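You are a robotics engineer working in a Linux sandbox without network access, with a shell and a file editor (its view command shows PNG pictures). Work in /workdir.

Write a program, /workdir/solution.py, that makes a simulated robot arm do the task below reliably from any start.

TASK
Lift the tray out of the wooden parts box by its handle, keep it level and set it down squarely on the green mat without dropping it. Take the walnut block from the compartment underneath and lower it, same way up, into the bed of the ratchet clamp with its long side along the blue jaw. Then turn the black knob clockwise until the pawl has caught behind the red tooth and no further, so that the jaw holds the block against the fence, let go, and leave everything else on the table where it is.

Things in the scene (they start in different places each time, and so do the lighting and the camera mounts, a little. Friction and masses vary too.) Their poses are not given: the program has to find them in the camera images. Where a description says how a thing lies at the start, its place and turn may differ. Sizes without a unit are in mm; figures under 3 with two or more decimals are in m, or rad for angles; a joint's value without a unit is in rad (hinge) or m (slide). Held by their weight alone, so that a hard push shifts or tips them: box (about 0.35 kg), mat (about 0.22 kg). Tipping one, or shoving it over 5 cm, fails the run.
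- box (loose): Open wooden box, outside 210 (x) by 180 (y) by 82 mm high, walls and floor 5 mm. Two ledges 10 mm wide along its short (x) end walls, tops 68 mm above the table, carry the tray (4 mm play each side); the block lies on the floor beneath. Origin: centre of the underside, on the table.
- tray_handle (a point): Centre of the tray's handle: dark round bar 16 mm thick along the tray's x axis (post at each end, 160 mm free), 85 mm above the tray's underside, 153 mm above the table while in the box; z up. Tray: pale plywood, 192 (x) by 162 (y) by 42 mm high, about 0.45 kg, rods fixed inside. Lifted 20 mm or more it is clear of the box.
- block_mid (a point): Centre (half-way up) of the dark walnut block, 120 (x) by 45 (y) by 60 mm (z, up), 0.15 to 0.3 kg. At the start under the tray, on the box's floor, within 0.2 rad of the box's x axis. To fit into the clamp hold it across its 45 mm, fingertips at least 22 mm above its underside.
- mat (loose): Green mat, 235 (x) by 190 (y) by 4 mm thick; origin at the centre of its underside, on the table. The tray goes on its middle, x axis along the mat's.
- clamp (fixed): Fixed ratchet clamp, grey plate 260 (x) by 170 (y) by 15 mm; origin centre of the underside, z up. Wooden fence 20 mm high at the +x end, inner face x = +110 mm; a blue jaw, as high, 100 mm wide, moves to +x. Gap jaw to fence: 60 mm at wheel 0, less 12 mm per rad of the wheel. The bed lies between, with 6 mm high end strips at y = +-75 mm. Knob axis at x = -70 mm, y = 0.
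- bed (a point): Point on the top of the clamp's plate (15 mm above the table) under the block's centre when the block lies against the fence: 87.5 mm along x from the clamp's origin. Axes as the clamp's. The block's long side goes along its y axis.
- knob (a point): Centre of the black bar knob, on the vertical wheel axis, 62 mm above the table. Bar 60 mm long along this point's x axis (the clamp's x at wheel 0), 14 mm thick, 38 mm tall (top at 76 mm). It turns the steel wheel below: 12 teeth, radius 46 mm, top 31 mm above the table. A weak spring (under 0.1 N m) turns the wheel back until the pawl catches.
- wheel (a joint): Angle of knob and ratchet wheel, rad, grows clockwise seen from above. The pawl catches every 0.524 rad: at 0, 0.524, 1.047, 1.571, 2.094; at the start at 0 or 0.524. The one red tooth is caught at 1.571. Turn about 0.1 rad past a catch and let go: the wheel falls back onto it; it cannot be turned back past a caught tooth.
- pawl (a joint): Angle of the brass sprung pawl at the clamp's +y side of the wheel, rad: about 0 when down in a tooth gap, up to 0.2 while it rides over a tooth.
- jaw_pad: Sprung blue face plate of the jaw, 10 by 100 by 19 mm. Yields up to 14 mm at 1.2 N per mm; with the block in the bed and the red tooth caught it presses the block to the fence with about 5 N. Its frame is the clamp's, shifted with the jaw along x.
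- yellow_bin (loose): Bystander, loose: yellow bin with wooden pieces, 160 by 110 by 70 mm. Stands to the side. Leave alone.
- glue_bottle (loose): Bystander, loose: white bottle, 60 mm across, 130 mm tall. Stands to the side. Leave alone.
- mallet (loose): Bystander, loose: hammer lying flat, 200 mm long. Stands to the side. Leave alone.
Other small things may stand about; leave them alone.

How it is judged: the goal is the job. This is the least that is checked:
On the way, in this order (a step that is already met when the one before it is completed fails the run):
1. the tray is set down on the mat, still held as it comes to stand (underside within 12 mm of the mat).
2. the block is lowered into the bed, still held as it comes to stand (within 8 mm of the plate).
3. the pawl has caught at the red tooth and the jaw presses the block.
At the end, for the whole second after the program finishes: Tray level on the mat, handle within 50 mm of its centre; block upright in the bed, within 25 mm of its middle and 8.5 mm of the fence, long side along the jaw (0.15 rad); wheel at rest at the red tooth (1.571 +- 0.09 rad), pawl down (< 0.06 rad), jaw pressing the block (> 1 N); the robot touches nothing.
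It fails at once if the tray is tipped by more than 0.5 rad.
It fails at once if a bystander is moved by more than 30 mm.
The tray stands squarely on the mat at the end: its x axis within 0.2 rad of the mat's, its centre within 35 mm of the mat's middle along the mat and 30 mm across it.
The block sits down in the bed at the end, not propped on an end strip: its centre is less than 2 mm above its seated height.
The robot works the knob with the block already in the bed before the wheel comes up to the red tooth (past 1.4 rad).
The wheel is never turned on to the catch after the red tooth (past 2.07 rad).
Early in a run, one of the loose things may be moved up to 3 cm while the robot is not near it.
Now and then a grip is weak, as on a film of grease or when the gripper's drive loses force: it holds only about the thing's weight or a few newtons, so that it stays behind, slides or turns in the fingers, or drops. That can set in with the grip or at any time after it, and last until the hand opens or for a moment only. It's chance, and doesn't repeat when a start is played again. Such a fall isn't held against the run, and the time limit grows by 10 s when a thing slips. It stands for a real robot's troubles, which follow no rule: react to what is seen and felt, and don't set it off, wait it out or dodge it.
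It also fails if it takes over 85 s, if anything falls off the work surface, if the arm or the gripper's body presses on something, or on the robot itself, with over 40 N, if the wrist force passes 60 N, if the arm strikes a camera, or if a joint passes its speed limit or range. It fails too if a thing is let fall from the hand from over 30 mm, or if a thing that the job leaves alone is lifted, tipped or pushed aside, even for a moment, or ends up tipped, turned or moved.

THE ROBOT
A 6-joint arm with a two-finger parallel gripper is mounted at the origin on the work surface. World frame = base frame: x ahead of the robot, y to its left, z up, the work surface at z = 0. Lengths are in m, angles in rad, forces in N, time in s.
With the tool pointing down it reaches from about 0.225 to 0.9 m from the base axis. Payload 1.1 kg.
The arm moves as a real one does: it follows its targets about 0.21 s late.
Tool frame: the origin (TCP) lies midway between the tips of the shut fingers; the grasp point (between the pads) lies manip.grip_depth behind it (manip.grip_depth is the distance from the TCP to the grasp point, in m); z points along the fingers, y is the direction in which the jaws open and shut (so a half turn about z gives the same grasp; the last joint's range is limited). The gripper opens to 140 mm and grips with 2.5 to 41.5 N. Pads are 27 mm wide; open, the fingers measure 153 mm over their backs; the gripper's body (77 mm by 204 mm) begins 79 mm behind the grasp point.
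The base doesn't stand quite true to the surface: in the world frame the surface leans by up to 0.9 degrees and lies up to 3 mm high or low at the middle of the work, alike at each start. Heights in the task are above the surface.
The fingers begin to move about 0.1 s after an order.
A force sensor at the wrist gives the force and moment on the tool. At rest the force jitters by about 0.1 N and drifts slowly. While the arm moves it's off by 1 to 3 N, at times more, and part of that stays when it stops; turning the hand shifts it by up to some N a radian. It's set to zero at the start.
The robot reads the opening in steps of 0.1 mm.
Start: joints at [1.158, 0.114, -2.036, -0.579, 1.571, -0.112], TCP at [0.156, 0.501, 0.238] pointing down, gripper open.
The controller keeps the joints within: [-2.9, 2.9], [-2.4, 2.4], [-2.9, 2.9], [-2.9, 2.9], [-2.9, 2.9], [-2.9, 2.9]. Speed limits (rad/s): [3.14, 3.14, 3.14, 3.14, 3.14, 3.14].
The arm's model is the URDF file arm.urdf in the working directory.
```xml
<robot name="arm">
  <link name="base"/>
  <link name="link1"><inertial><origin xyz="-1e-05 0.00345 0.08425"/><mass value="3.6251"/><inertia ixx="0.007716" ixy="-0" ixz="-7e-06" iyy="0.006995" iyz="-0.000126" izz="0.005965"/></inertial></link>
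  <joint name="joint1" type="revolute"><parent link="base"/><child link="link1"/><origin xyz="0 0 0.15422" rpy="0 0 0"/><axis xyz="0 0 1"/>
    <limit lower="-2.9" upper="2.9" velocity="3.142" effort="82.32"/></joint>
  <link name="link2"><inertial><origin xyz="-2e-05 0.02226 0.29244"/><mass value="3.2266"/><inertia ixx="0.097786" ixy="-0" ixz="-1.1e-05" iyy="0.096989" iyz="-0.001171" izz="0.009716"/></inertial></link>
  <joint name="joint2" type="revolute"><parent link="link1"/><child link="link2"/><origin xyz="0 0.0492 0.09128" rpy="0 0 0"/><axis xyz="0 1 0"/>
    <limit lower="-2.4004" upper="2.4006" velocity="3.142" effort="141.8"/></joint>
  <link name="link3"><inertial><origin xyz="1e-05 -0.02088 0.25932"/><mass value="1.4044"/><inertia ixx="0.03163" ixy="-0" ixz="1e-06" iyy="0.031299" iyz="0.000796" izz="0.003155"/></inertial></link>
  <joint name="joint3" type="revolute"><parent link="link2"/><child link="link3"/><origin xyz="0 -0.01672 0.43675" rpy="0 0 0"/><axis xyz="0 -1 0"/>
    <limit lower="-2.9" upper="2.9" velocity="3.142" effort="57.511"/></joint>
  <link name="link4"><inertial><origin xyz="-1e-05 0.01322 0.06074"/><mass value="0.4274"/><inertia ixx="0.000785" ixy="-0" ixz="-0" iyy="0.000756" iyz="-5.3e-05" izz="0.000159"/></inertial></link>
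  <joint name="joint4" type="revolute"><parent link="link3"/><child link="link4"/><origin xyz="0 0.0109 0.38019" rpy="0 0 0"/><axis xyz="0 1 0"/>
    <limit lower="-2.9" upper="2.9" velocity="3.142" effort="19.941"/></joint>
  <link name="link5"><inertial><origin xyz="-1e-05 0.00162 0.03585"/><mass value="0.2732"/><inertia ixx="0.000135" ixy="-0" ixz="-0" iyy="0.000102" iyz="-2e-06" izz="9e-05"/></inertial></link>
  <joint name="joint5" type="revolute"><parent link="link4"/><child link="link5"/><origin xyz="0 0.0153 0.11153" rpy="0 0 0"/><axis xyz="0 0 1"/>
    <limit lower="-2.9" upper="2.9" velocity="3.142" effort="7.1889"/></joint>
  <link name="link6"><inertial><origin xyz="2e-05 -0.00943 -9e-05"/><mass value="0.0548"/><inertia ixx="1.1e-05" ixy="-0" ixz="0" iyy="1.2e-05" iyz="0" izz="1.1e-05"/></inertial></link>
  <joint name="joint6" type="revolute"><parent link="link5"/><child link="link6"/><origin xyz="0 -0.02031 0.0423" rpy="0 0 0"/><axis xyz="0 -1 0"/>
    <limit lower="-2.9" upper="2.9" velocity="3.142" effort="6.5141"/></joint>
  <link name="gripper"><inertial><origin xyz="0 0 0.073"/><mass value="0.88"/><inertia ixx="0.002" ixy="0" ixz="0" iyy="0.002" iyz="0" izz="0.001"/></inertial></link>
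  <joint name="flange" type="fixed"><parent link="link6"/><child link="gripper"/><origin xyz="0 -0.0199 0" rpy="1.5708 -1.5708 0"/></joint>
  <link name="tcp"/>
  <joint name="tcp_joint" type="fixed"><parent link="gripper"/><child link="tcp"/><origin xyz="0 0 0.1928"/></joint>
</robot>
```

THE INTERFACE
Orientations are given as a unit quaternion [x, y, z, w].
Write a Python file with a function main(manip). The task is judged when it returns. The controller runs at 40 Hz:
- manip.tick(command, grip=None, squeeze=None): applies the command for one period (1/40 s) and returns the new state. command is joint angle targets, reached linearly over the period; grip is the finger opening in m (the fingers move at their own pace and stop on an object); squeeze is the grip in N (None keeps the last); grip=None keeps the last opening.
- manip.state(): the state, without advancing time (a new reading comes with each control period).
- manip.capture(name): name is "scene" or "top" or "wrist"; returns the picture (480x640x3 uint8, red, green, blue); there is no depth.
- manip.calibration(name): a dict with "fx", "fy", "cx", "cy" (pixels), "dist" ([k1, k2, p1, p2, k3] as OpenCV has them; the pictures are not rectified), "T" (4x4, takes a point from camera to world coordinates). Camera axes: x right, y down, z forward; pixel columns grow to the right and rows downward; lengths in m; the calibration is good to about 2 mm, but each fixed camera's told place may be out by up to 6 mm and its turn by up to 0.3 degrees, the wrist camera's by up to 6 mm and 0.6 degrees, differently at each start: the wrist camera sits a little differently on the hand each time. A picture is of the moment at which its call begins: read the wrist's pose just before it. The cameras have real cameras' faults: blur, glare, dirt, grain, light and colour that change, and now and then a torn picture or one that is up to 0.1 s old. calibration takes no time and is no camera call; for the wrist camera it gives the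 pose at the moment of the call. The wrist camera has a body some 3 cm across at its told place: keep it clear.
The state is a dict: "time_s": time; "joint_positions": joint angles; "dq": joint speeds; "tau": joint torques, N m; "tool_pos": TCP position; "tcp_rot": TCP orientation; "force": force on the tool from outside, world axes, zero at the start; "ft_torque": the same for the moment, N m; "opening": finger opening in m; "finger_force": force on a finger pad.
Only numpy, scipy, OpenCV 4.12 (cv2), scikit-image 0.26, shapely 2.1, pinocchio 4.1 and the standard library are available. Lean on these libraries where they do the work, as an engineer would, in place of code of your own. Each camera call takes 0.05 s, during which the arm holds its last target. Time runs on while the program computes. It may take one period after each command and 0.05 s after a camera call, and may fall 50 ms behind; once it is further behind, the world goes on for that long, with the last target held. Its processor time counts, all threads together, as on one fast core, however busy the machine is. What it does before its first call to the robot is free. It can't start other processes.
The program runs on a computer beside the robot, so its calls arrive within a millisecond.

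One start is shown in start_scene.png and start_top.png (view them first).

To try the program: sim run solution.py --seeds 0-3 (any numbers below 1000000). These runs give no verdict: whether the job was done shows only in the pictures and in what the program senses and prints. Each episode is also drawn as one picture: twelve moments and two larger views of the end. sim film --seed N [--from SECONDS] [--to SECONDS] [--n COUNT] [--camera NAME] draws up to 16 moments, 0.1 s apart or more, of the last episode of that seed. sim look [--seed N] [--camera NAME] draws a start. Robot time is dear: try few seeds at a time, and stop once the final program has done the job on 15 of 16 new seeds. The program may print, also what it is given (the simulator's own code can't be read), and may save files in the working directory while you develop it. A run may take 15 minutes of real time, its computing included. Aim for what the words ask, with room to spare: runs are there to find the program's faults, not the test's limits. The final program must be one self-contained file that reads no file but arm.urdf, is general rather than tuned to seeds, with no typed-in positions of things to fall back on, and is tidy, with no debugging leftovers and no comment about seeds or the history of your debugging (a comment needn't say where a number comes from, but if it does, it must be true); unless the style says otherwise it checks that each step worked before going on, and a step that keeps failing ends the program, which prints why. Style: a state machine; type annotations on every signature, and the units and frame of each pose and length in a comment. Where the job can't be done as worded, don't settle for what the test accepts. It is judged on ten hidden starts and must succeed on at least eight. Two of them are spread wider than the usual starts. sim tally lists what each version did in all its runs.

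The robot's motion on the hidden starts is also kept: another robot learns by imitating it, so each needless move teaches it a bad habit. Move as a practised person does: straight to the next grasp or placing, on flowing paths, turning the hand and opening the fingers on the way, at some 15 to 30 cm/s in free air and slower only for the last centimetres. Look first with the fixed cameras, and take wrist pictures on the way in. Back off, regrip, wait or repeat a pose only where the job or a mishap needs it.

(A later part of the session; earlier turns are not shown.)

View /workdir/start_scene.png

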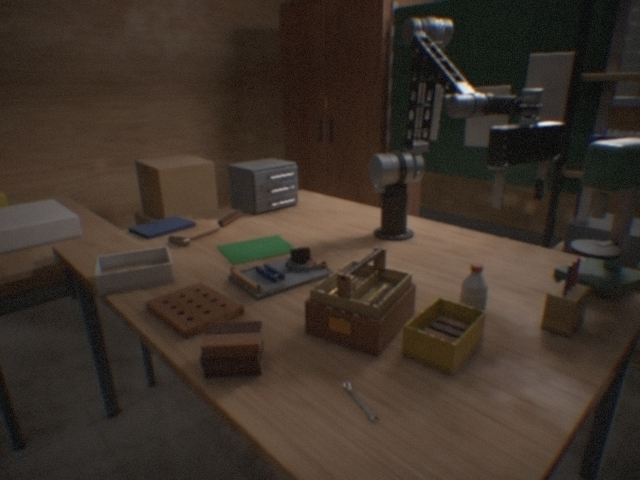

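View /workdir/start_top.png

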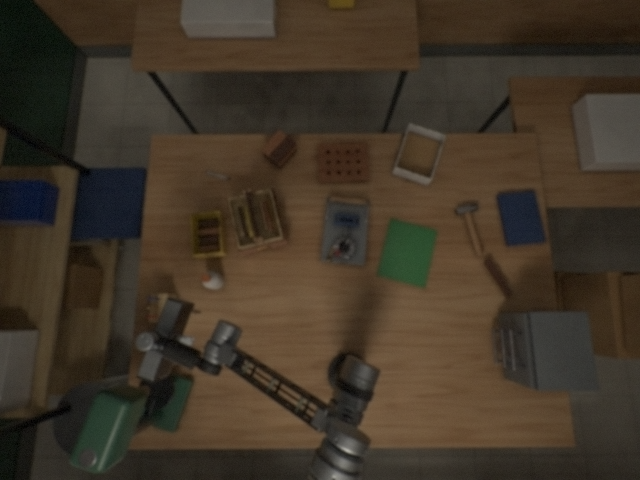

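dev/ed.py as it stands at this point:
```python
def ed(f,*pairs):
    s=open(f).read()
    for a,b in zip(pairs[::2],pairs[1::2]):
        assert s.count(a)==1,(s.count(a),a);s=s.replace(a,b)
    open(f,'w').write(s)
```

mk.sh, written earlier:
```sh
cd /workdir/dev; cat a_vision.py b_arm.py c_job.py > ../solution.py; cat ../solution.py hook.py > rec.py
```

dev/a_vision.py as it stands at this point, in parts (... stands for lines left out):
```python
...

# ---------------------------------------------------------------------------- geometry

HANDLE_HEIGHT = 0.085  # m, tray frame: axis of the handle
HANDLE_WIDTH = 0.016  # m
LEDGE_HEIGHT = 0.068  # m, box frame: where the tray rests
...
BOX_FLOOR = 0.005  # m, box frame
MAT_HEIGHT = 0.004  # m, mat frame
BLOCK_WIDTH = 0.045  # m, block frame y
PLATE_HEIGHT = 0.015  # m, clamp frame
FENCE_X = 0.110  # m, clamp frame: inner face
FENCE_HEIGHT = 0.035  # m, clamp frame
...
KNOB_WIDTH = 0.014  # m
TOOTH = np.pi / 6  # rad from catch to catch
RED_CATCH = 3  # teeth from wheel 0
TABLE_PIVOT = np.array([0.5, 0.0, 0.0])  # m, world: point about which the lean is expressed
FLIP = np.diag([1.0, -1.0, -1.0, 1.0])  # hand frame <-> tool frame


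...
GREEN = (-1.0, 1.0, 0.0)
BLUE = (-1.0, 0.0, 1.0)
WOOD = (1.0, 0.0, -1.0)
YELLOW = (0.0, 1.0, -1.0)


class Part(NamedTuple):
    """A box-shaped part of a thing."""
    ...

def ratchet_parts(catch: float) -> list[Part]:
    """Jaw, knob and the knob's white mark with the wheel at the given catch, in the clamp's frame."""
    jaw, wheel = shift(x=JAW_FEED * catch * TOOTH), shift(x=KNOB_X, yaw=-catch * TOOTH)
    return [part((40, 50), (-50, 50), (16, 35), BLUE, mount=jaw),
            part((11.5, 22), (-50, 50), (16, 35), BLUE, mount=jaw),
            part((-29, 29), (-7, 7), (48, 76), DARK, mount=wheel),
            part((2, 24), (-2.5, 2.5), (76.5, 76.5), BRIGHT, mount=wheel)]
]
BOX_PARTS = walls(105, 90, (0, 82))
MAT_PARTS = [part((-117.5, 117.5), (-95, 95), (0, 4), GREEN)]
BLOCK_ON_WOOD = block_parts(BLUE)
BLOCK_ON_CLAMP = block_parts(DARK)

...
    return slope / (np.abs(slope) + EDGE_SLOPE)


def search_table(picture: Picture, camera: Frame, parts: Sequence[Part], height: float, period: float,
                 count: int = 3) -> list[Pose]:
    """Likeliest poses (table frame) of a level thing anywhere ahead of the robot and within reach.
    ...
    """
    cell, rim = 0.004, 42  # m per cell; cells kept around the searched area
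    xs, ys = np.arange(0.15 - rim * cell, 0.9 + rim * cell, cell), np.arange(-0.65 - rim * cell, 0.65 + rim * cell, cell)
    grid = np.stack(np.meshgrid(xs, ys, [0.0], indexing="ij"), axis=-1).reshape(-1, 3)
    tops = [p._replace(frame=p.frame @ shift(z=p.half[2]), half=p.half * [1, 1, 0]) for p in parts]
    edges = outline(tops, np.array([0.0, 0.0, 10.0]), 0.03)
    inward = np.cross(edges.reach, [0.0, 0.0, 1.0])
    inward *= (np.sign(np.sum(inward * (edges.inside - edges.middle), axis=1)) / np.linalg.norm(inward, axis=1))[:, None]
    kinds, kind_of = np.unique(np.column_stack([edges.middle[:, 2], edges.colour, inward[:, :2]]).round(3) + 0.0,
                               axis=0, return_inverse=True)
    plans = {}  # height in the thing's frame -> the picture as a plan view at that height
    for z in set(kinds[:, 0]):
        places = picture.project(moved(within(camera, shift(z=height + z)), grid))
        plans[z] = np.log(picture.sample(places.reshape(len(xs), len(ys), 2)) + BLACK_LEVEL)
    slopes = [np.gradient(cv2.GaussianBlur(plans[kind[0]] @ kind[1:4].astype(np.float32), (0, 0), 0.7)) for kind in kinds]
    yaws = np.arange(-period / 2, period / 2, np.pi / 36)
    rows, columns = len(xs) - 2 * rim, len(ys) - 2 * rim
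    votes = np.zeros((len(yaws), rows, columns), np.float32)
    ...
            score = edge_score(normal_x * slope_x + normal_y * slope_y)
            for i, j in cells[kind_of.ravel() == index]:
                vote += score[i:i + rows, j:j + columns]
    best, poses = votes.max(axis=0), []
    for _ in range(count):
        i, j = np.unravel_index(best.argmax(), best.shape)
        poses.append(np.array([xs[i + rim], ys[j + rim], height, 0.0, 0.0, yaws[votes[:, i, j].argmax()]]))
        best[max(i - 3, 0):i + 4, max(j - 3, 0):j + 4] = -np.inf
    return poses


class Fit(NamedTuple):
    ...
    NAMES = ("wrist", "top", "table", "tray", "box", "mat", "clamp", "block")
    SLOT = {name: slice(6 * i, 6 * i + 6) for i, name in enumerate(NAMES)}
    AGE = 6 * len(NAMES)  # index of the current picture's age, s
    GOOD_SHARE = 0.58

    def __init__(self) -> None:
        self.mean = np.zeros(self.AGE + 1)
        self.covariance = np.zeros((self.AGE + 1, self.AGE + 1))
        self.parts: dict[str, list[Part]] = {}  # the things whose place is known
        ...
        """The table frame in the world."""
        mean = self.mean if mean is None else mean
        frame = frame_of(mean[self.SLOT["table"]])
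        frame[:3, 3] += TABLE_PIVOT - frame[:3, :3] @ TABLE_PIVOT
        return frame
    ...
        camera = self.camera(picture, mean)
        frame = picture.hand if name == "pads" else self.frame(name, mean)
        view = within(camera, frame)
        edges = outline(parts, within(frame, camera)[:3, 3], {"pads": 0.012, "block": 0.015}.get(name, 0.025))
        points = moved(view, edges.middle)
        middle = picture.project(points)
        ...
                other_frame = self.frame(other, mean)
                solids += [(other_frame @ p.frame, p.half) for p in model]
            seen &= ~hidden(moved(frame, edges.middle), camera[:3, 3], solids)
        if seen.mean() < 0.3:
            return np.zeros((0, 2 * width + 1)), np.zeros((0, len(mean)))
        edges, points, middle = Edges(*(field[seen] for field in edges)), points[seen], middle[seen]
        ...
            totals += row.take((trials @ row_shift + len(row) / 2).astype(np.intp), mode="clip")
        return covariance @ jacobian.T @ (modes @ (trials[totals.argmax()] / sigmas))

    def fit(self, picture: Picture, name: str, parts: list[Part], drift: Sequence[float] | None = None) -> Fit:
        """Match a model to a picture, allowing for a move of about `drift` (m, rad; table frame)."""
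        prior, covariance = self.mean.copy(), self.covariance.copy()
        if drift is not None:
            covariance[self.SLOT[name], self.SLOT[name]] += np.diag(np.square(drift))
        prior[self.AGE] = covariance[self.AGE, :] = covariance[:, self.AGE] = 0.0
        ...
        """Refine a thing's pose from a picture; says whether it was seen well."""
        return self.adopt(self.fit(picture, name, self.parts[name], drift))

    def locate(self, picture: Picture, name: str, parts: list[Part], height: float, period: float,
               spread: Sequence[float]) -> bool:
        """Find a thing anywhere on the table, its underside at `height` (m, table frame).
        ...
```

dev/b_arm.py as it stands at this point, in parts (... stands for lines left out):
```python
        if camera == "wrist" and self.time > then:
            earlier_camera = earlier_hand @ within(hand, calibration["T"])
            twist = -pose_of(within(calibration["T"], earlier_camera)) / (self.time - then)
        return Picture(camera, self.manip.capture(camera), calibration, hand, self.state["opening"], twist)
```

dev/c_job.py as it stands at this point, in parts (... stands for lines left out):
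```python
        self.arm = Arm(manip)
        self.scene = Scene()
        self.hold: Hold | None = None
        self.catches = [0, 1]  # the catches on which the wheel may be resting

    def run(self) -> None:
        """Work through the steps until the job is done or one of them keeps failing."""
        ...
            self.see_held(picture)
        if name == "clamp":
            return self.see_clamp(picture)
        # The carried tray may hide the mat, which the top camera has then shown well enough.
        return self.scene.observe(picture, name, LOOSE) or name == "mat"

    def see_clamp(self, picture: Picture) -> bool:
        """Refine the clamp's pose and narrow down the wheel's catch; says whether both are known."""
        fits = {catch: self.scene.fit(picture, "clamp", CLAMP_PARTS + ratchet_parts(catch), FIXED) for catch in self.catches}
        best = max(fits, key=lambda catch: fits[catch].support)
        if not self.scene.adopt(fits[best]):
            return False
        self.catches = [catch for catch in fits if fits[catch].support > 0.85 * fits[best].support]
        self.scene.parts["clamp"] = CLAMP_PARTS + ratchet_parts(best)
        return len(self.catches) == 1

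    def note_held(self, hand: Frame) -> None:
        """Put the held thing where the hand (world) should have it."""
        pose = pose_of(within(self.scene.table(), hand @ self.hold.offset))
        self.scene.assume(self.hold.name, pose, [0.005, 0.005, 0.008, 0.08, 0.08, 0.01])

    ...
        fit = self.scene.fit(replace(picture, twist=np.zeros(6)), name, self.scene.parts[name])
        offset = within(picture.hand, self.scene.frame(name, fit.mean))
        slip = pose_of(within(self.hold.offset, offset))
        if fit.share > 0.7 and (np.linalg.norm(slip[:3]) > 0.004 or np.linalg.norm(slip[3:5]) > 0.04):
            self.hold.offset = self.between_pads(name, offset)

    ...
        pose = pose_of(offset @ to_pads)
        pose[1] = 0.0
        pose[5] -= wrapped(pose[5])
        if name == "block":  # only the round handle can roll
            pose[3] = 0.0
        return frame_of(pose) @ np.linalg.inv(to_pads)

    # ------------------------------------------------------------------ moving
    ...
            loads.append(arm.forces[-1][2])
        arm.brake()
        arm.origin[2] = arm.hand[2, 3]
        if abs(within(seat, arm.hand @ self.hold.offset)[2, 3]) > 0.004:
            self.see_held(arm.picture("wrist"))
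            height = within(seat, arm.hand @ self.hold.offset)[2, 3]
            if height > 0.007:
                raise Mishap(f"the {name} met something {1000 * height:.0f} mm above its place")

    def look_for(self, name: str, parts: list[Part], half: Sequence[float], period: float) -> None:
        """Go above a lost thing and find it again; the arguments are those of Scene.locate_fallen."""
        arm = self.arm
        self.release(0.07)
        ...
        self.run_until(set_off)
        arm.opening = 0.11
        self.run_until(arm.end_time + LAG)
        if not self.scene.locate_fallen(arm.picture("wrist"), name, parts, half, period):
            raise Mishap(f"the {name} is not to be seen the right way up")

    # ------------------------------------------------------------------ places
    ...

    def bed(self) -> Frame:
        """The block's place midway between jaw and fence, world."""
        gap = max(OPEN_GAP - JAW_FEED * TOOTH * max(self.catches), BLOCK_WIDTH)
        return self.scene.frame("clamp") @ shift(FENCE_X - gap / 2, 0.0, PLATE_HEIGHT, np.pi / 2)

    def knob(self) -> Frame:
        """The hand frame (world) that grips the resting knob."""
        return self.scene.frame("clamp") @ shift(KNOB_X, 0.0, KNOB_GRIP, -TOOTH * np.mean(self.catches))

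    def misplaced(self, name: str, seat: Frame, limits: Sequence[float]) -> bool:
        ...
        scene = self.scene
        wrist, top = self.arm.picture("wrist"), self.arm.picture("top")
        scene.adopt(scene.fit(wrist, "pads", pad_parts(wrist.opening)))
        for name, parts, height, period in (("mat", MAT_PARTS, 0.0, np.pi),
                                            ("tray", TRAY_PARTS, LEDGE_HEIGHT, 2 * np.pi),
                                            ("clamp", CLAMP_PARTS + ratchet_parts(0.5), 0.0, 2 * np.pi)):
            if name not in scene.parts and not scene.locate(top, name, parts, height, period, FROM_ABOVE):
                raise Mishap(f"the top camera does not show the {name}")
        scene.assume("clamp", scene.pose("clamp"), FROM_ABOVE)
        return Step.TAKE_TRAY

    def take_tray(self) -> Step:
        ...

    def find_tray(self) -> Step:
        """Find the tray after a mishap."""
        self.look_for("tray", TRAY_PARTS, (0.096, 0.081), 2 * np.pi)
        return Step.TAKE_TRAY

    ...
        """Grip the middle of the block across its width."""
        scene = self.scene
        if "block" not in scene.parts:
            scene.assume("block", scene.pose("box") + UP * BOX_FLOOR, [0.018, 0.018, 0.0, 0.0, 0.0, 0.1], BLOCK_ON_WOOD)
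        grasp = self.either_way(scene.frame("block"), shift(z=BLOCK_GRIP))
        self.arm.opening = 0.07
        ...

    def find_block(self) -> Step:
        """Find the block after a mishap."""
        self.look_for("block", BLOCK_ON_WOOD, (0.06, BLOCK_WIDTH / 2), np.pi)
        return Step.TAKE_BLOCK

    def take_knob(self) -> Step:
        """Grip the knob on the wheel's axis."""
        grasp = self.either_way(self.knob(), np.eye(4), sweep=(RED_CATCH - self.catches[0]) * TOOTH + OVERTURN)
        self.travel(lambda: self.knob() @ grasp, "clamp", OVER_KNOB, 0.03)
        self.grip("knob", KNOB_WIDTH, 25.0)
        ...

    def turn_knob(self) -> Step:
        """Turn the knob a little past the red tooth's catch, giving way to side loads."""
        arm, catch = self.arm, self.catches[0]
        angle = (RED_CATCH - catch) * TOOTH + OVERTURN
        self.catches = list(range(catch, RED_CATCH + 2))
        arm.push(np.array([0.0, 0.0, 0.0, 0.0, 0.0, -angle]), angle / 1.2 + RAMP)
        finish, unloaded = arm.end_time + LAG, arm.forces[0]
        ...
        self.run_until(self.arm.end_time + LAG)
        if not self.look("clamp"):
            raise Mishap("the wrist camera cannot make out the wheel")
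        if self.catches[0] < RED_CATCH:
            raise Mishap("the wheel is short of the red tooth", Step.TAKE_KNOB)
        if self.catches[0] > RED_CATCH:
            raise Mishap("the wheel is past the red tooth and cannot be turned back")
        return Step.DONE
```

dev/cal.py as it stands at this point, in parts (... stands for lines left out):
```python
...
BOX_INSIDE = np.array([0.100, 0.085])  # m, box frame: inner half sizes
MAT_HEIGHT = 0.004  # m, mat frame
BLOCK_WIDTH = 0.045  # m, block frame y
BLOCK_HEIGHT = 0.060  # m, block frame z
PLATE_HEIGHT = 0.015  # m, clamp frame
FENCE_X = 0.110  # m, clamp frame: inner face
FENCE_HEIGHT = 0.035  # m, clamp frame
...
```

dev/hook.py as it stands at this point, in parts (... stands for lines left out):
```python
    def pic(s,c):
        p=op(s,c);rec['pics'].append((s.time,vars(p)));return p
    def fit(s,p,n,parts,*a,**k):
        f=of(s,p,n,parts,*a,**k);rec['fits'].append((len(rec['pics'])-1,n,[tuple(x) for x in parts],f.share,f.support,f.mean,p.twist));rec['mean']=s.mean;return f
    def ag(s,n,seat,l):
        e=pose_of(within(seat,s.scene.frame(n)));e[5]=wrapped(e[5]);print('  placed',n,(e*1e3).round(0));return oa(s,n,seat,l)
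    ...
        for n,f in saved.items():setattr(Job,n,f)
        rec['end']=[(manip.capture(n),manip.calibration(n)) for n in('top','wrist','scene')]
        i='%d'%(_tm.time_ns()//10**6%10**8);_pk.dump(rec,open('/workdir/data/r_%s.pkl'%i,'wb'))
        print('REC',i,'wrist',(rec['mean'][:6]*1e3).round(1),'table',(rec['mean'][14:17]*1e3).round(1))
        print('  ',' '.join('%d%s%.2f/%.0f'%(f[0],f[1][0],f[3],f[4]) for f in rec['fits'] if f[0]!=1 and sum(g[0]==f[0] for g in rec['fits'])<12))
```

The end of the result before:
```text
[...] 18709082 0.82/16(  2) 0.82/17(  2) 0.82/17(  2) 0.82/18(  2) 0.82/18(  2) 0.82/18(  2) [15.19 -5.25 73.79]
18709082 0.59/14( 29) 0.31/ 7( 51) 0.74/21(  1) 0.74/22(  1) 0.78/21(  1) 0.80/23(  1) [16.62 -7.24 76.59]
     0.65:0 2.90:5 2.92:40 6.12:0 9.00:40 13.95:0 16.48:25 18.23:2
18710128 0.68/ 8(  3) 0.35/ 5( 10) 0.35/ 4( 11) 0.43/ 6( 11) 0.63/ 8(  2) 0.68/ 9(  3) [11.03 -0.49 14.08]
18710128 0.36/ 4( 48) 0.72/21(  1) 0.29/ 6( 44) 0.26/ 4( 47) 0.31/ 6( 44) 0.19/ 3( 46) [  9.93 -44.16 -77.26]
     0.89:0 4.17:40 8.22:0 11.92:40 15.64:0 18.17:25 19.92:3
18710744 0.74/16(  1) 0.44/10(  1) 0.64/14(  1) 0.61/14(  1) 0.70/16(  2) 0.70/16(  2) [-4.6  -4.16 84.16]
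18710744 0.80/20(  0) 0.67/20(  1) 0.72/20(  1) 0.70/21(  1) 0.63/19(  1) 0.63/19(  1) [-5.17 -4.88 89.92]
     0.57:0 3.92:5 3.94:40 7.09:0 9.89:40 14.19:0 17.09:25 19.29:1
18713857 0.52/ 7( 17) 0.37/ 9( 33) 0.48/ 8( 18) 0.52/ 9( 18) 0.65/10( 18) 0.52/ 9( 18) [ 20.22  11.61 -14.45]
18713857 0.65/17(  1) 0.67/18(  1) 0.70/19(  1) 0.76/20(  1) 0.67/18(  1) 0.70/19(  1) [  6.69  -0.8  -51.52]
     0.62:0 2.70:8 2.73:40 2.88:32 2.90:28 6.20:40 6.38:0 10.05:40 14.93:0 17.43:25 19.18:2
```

```bash
cd /workdir/dev; python - <<'E'
from ed import ed
s=open('a_vision.py').read()
a=s.index('def search_table');b=s.index('    grid = np.stack(np.meshgrid(xs')
s=s[:a]+'''def search_plane(picture: Picture, view: Frame, parts: Sequence[Part], extent: Sequence[float], cell: float,
                 count: int) -> list[Frame]:
    """The likeliest frames of a thing, given in a guessed frame along whose xy plane it may slide and turn.

    `view` is the guess in the camera frame, `extent` the search's reach to either side in x, y (m)
    and yaw (rad), and `cell` (m) its resolution.
    """
    tops = [p._replace(frame=p.frame @ shift(z=p.half[2]), half=p.half * [1, 1, 0]) for p in parts]
    edges = outline(tops, np.array([0.0, 0.0, 10.0]), 0.03)
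    rim = int(np.linalg.norm(edges.middle[:, :2], axis=1).max() / cell) + 1  # cells that the thing reaches
    xs, ys = (cell * np.arange(-int(reach / cell) - rim, int(reach / cell) + rim + 1) for reach in extent[:2])
    grid = np.stack(np.meshgrid(xs, ys, [0.0], indexing="ij"), axis=-1).reshape(-1, 3)
'''+s[s.index('    inward = np.cross'):]
a=s.index('    def locate(')
s=s[:a]+'''    def candidates(self, picture: Picture, parts: list[Part], guess: Frame, extent: Sequence[float], cell: float,
                   count: int) -> list[Frame]:
        """search_plane with the guess and the results in the table frame."""
        self.mean[self.AGE] = 0.0
        view = within(self.camera(picture, self.mean), self.table() @ guess)
        return [guess @ frame for frame in search_plane(picture, view, parts, extent, cell, count)]

    def locate(self, picture: Picture, name: str, parts: list[Part], extent: Sequence[float], cell: float) -> bool:
        """Find a thing that may be far from its estimate; `extent` and `cell` are as for search_plane."""
        drift = (cell, cell, 0.0, 0.0, 0.0, 0.04)
        fits = [self.fit(picture, name, parts, drift, pose_of(frame))
                for frame in self.candidates(picture, parts, frame_of(self.pose(name)), extent, cell, 3)]
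        found = self.adopt(max(fits, key=lambda fit: fit.support))
        if found:
            self.parts[name] = parts
        return found

    def locate_fallen(self, picture: Picture, name: str, parts: list[Part], top: float, cell: float) -> bool:
        """Find a thing near where it was last known, at any height and possibly leaning on something.

        `top` (m, thing frame) is the height of the face that shows; `cell` is as for search_plane.
        """
        last = self.pose(name)
        self.assume(name, last, [0.006, 0.006, 0.012, 0.1, 0.1, 0.06])
        leans = list(itertools.product((-0.3, 0.0, 0.3), repeat=2))  # rad
        poses = [pose_of(frame @ frame_of([0.0, 0.0, top, *lean, 0.0]) @ shift(z=-top))
                 for height in (0.005, 0.03, 0.055, 0.08)
                 for frame in self.candidates(picture, parts, shift(*last[:2], height), (0.15, 0.15, np.pi), cell, 2)
                 for lean in leans]
        for keep in (8, 4, 2, 1):
            fits = sorted((self.fit(picture, name, parts, start=pose) for pose in poses), key=lambda fit: -fit.support)
            poses = [fit.mean[self.SLOT[name]] for fit in fits[:keep]]
        found = self.adopt(fits[0])
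        if found:
            self.parts[name] = parts
        return found
'''
open('a_vision.py','w').write(s)
ed('a_vision.py',
'moved(within(camera, shift(z=height + z)), grid)','moved(view @ shift(z=z), grid)',
'np.arange(-period / 2, period / 2, np.pi / 36)','np.linspace(-extent[2], extent[2], 2 * round(extent[2] / 0.09) + 1)',
'best, poses = votes','best, frames = votes',
'poses.append(np.array([xs[i + rim], ys[j + rim], height, 0.0, 0.0, yaws[votes[:, i, j].argmax()]]))','frames.append(shift(xs[i + rim], ys[j + rim], 0.0, yaws[votes[:, i, j].argmax()]))',
'    return poses\n','    return frames\n',
'''drift: Sequence[float] | None = None) -> Fit:
        """Match a model to a picture, allowing for a move of about `drift` (m, rad; table frame)."""
        prior, covariance = self.mean.copy(), self.covariance.copy()
''','''drift: Sequence[float] | None = None,
            start: Pose | None = None) -> Fit:
        """Match a model to a picture, leaving the estimate as it is.

        The thing may be about `drift` away from its estimate, or from `start` (m, rad; table frame).
        """
        prior, covariance = self.mean.copy(), self.covariance.copy()
        if start is not None:
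            prior[self.SLOT[name]] = start
''',
'''        edges = outline(parts, within(frame, camera)[:3, 3], {"pads": 0.012, "block": 0.015}.get(name, 0.025))''',
'''        piece, least_seen = self.DETAIL[name]
        edges = outline(parts, within(frame, camera)[:3, 3], piece)''',
'seen.mean() < 0.3','seen.mean() < least_seen',
'    GOOD_SHARE = 0.58\n','''    GOOD_SHARE = 0.58
    # Length (m) of the outline's pieces, and the least fraction of them that must be in view.
    DETAIL = {"pads": (0.012, 0.5), "tray": (0.025, 0.35), "mat": (0.018, 0.2), "clamp": (0.02, 0.35), "block": (0.015, 0.45)}
''',
'''    jaw, wheel = shift(x=JAW_FEED * catch * TOOTH), shift(x=KNOB_X, yaw=-catch * TOOTH)
    return [part((40, 50), (-50, 50), (16, 35), BLUE, mount=jaw),
            part((11.5, 22), (-50, 50), (16, 35), BLUE, mount=jaw),''','''    feed, wheel = JAW_FEED * catch * TOOTH, shift(x=KNOB_X, yaw=-catch * TOOTH)
    return [part((40, 50), (-50, 50), (16, 35), BLUE, mount=shift(x=min(feed, OPEN_GAP - BLOCK_WIDTH))),
            part((11.5, 22), (-50, 50), (16, 35), BLUE, mount=shift(x=feed)),''',
'block_parts(BLUE)','block_parts(WALNUT)','YELLOW = (0.0, 1.0, -1.0)\n','YELLOW = (0.0, 1.0, -1.0)\nWALNUT = (-1.6, 0.0, 1.2)\n',
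)
ed('b_arm.py','''        return Picture(camera, self.manip.capture(camera), calibration, hand, self.state["opening"], twist)''',
'''        picture = Picture(camera, self.manip.capture(camera), calibration, hand, self.state["opening"], twist)
        self.state = self.manip.state()
        return picture''')
s=open('c_job.py').read()
a=s.index('    def see_clamp');b=s.index('    def note_held')
s=s[:a]+'''    def see_clamp(self, picture: Picture) -> bool:
        """Refine the clamp's pose and weigh up the wheel's catch; says whether both are known."""
        models = {catch: CLAMP_PARTS + ratchet_parts(catch) for catch in self.evidence}
        fits = {catch: self.scene.fit(picture, "clamp", parts, FIXED) for catch, parts in models.items()}
        if max(fit.share for fit in fits.values()) < Scene.GOOD_SHARE or min(fit.share for fit in fits.values()) == 0:
            return False
        for catch, fit in fits.items():
            self.evidence[catch] += fit.support
        self.scene.parts["clamp"] = models[self.catch]
        second, best = sorted(self.evidence.values())[-2:]
        return self.scene.adopt(fits[self.catch]) and best - second > 3.0

'''+s[b:]
a=s.index('        for name, parts, height, period in');b=s.index('        return Step.TAKE_TRAY')
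s=s[:a]+'''        for name, parts, height, turn in (("mat", MAT_PARTS, 0.0, np.pi / 2),
                                          ("tray", TRAY_PARTS, LEDGE_HEIGHT, np.pi),
                                          ("clamp", CLAMP_PARTS + ratchet_parts(0.5), 0.0, np.pi)):
            if name not in scene.parts:
                scene.assume(name, np.r_[WORK_CENTRE, np.zeros(3)] + UP * height, FROM_ABOVE)
                if not scene.locate(top, name, parts, (*WORK_REACH, turn), 0.004):
                    raise Mishap(f"the top camera does not show the {name}")
        scene.assume("clamp", scene.pose("clamp"), FROM_ABOVE)
        self.tick()  # brings the clock up to date after the search
'''+s[b:]
open('c_job.py','w').write(s)
ed('c_job.py',
'''        self.catches = [0, 1]  # the catches on which the wheel may be resting
''','''        self.evidence = {0: 0.0, 1: 0.0}  # catch on which the wheel may be resting -> the pictures' support

    @property
    def catch(self) -> int:
        """The catch on which the wheel most likely rests."""
        return max(self.evidence, key=self.evidence.get)
''',
'''        # The carried tray may''','''        if name == "block":
            return self.scene.locate(picture, name, self.scene.parts[name], (0.05, 0.045, 0.27), 0.0017)
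        # The carried tray may''',
'> 0.004 or np.linalg.norm(slip[3:5]) > 0.04','> 0.004 or np.linalg.norm(slip[3:5]) > 0.055',
'if height > 0.007:','if height > 0.01:',
'[2, 3]) > 0.004:','[2, 3]) > 0.006:',
'TOOTH * max(self.catches)','TOOTH * self.catch','TOOTH * np.mean(self.catches)','TOOTH * self.catch',
'(RED_CATCH - self.catches[0])','(RED_CATCH - self.catch)','self.arm, self.catches[0]','self.arm, self.catch',
'self.catches = list(range(catch, RED_CATCH + 2))','self.evidence = dict.fromkeys(range(catch, RED_CATCH + 2), 0.0)',
'self.catches[0] < RED','self.catch < RED','self.catches[0] > RED','self.catch > RED',
'[0.018, 0.018, 0.0, 0.0, 0.0, 0.1], BLOCK_ON_WOOD','FIXED, BLOCK_ON_WOOD',
'parts: list[Part], half: Sequence[float], period: float) -> None:','models: Sequence[list[Part]], top: float, cell: float) -> None:',
'find it again; the arguments are those of Scene.locate_fallen.','find it by one of its models; `top` and `cell` (m) are as for locate_fallen.',
'''        if not self.scene.locate_fallen(arm.picture("wrist"), name, parts, half, period):
''','''        picture = arm.picture("wrist")
        found = any(self.scene.locate_fallen(picture, name, parts, top, cell) for parts in models)
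        self.tick()  # brings the clock up to date after the search
        if not found:
''',
'TRAY_PARTS, (0.096, 0.081), 2 * np.pi)','[TRAY_PARTS], TRAY_HEIGHT, 0.003)',
'BLOCK_ON_WOOD, (0.06, BLOCK_WIDTH / 2), np.pi)','[BLOCK_ON_WOOD, BLOCK_ON_CLAMP], BLOCK_HEIGHT, 0.002)',
)
s=open('a_vision.py').read().replace('TABLE_PIVOT','WORK_CENTRE').replace('''point about which the lean is expressed
''','''middle of the area ahead that the arm reaches
WORK_REACH = (0.36, 0.65)  # m, world: half sizes of that area
''').replace('HANDLE_HEIGHT = ','TRAY_HEIGHT = 0.042  # m, tray frame: the rim\nHANDLE_HEIGHT = ').replace('PLATE_HEIGHT = ','BLOCK_HEIGHT = 0.060  # m, block frame z\nPLATE_HEIGHT = ')
open('a_vision.py','w').write(s)
ed('hook.py','s.catches','{k:round(v) for k,v in s.evidence.items()}',"f.support,f.mean,","f.support,f.mean.copy(),",
"        print('REC'","""        ff='';last=-9
        for q,gr,sq,st in rec['log']:
            if abs(st['finger_force']-last)>9:last=st['finger_force'];ff+=' %.2f:%.0f'%(st['time_s'],last)
        print('  ff',ff[:300]);ts=np.array([l[3]['time_s'] for l in rec['log']]);print('  gaps',[(round(float(a),1),round(float(b),2)) for a,b in zip(ts,np.diff(ts)) if b>.085])
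        print('REC'""")
E
sh mk.sh; cd ..; sim run dev/rec.py --seeds 5-8 | tail -70
```

```text
seed 5: ran (21.78 s, 0.76 s of it while the program computed)
  peaks (forces smoothed over 0.04 s; joint_speed as a share of its limit): {'wrist_N': 16.72, 'joint_speed': 0.56}
  printed:
      seat tray [ 1.3 -0.6  3.4] {0: 0, 1: 0} held  0.87[-1  1 -7 -7] 0.84[-1  1 -7 -8] 0.87[-1  1 -8 -9]
      placed tray [  0.  -4.   4.  -2. -13.  -3.]
      seat block [-0.2 -0.9  2.6] {0: 40, 1: 47} held  0.96[  0  -1 -33 -15] 0.96[ -2   0 -32  16] 0.96[ -1  -1 -23   9]
      placed block [ -2.  -5.   2. -41.  16.  -4.]
    Done after 20.2 s.
      ff  3.60:4 3.62:40 7.53:0 11.03:40 14.97:0 17.55:25 19.30:2
      gaps []
    REC 18867319 wrist [-0.1  3.8  0.6 -1.7 -2.2 -2.8] table [ 1.7 -6.2 -7.6]
       2t0.68/29 3t0.80/43 4t0.81/41 5m1.00/36 6t0.87/28 6m1.00/9 7t0.84/28 7m1.00/12 8t0.87/27 8m0.00/0 9t0.90/33 9m1.00/10 10b0.00/0 10b0.00/0 10b0.00/0 11b0.73/17 11b0.58/16 11b0.48/6 12b0.70/21 12b0.68/17 12b0.63/17 13b0.96/19 13c0.63/20 13c0.72/22 14b0.96/19 14c0.00/0 14c0.00/0 15b0.96/18 15c0.67/20 15c0.85/25 16b1.00/22 17c0.71/33 17c0.87/42 18c0.71/19 18c0.73/21 19c0.63/31 19c0.64/32 19c0.86/49 19c0.67/37
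seed 6: ran (25.85 s, 0.82 s of it while the program computed)
  peaks (forces smoothed over 0.04 s; joint_speed as a share of its limit): {'wrist_N': 8.96, 'joint_speed': 0.49}
  printed:
      seat tray [0.7 0.6 1.8] {0: 0, 1: 0} held  0.77[-1  2 -5 -4] 0.83[-1  2 -5 -6] 0.73[-1  1 -4 -6]
      placed tray [-1.  1.  8. -4. -6.  4.]
      seat block [-0.  -0.8  3.1] {0: 34, 1: 26} held  1.00[ -3   0 -28 -16] 0.92[ -3   0 -26 -13] 1.00[-8  0 15 57]*
      placed block [-3.  0.  4. 22.  5. -0.]
    24.0 s, CHECK_CLAMP: the wrist camera cannot make out the wheel
    Done after 24.3 s.
      ff  5.30:4 5.33:40 9.60:0 13.85:40 17.98:0 20.90:25 23.10:2
      gaps [(12.2, 0.12), (24.0, 0.17)]
    REC 18871788 wrist [-1.5 -1.4  5.6  2.2  4.1  1.8] table [  2.3 -10.8 -11.4]
       2t0.86/32 3t0.60/32 4t0.77/38 5m1.00/37 6t0.77/24 6m0.00/0 7t0.83/27 7m1.00/10 8t0.73/23 8m0.00/0 9t0.80/31 9m1.00/9 10b0.24/5 10b0.00/0 10b0.00/0 11b0.33/7 11b0.25/5 11b0.38/8 12b0.76/18 12b0.52/12 12b0.65/14 13b1.00/16 13c0.00/0 13c0.00/0 14b0.92/15 14c0.00/0 14c0.00/0 15b1.00/17 15c0.76/34 15c0.60/26 16b0.97/19 17c0.86/35 17c0.79/31 18c0.89/38 18c0.89/37 19c0.76/36 19c0.79/35 20c0.58/24 20c0.55/22 20c0.70/25 20c0.67/27 20c0.62/23 21c0.54/22 21c0.52/21 21c0.70/25 21c0.69/27 21c0.72/27
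seed 7: ran (25.15 s, 0.65 s of it while the program computed)
  peaks (forces smoothed over 0.04 s; joint_speed as a share of its limit): {'wrist_N': 14.86, 'joint_speed': 0.43}
  printed:
      seat tray [1.1 0.1 0.1] {0: 0, 1: 0} held  0.83[ 0  1 -2  3] 0.96[-4  0  0  2] 0.92[0 0 1 0]
      placed tray [-1. -4.  0. -1. -4. -5.]
      seat block [ 0.5 -0.7  1.4] {0: 37, 1: 30} held  1.00[  1  -1 -20 -10] 1.00[  1  -1 -21 -11] 1.00[ -1  -1 -10  29]
      placed block [  1.  -1.   0.   2. -22.   4.]
    Done after 23.6 s.
      ff  5.29:5 5.32:40 9.07:0 12.37:40 17.59:0 20.52:25 22.72:2
      gaps []
    REC 18872293 wrist [ 2.5 -0.6  2.9  2.6  0.1  3.8] table [  2.4 -11.8  -9.9]
       2t0.72/27 3t0.88/47 4t0.90/48 5m1.00/37 6t0.83/32 6m0.00/0 7t0.96/31 7m1.00/9 8t0.92/31 8m0.00/0 9t0.93/36 9m1.00/10 10b0.41/9 10b0.44/9 10b0.33/7 11b0.70/20 11b0.33/10 11b0.52/16 12b0.65/18 12b0.43/12 12b0.42/10 13b1.00/20 13c0.00/0 13c0.00/0 14b1.00/20 14c0.00/0 14c0.00/0 15b1.00/19 15c0.80/37 15c0.66/30 16b1.00/23 17c0.86/36 17c0.76/33 18c0.88/40 18c0.90/39 19c0.91/46 19c0.76/38 20c0.63/27 20c0.58/23 20c0.74/29 20c0.80/33 20c0.72/29
seed 8: ran (22.07 s, 0.78 s of it while the program computed)
  peaks (forces smoothed over 0.04 s; joint_speed as a share of its limit): {'wrist_N': 15.0, 'joint_speed': 0.55}
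  printed:
      seat tray [ 0.4 -0.6  2.8] {0: 0, 1: 0} held  0.88[  0   1 -13  -9] 0.90[ -1   0 -13 -17] 0.84[  0  -1 -16 -23]
      placed tray [ -2.  -5.   8.  -5. -11.  -4.]
      seat block [-0.1 -0.9  2. ] {0: 43, 1: 46} held  1.00[  1  -1 -30 -13] 1.00[  1  -1 -45 -14] 0.93[  1  -1 -43 -10]
      placed block [  1.  -6.   2. -58.  -3.  -0.]
    Done after 20.6 s.
      ff  3.78:5 3.81:40 7.86:0 11.56:40 15.31:0 17.88:25 19.63:2
      gaps []
    REC 18870425 wrist [ 3.5 -2.2  2.6 -0.4 -4.2 -3.6] table [ 2.6 -7.4 -9.3]
       2t0.81/33 3t0.83/47 4t0.85/45 5m1.00/37 6t0.88/32 6m0.00/0 7t0.90/30 7m0.95/12 8t0.84/27 8m0.00/0 9t0.80/31 9m0.85/8 10b0.00/0 10b0.00/0 10b0.00/0 11b0.77/17 11b0.64/17 11b0.45/6 12b0.72/22 12b0.54/16 12b0.31/7 13b1.00/17 13c0.62/23 13c0.74/28 14b1.00/19 14c0.00/0 14c0.79/18 15b0.93/19 15c0.64/19 15c0.63/18 16b0.89/17 17c0.61/31 17c0.69/35 18c0.58/19 18c0.65/22 19c0.47/20 19c0.52/27 19c0.67/36 19c0.53/27
seed 5 drawn, picture: /workdir/pics/film_35_5.png
seed 6 drawn, picture: /workdir/pics/film_35_6.png
seed 7 drawn, picture: /workdir/pics/film_35_7.png
seed 8 drawn, picture: /workdir/pics/film_35_8.png
4 run
```

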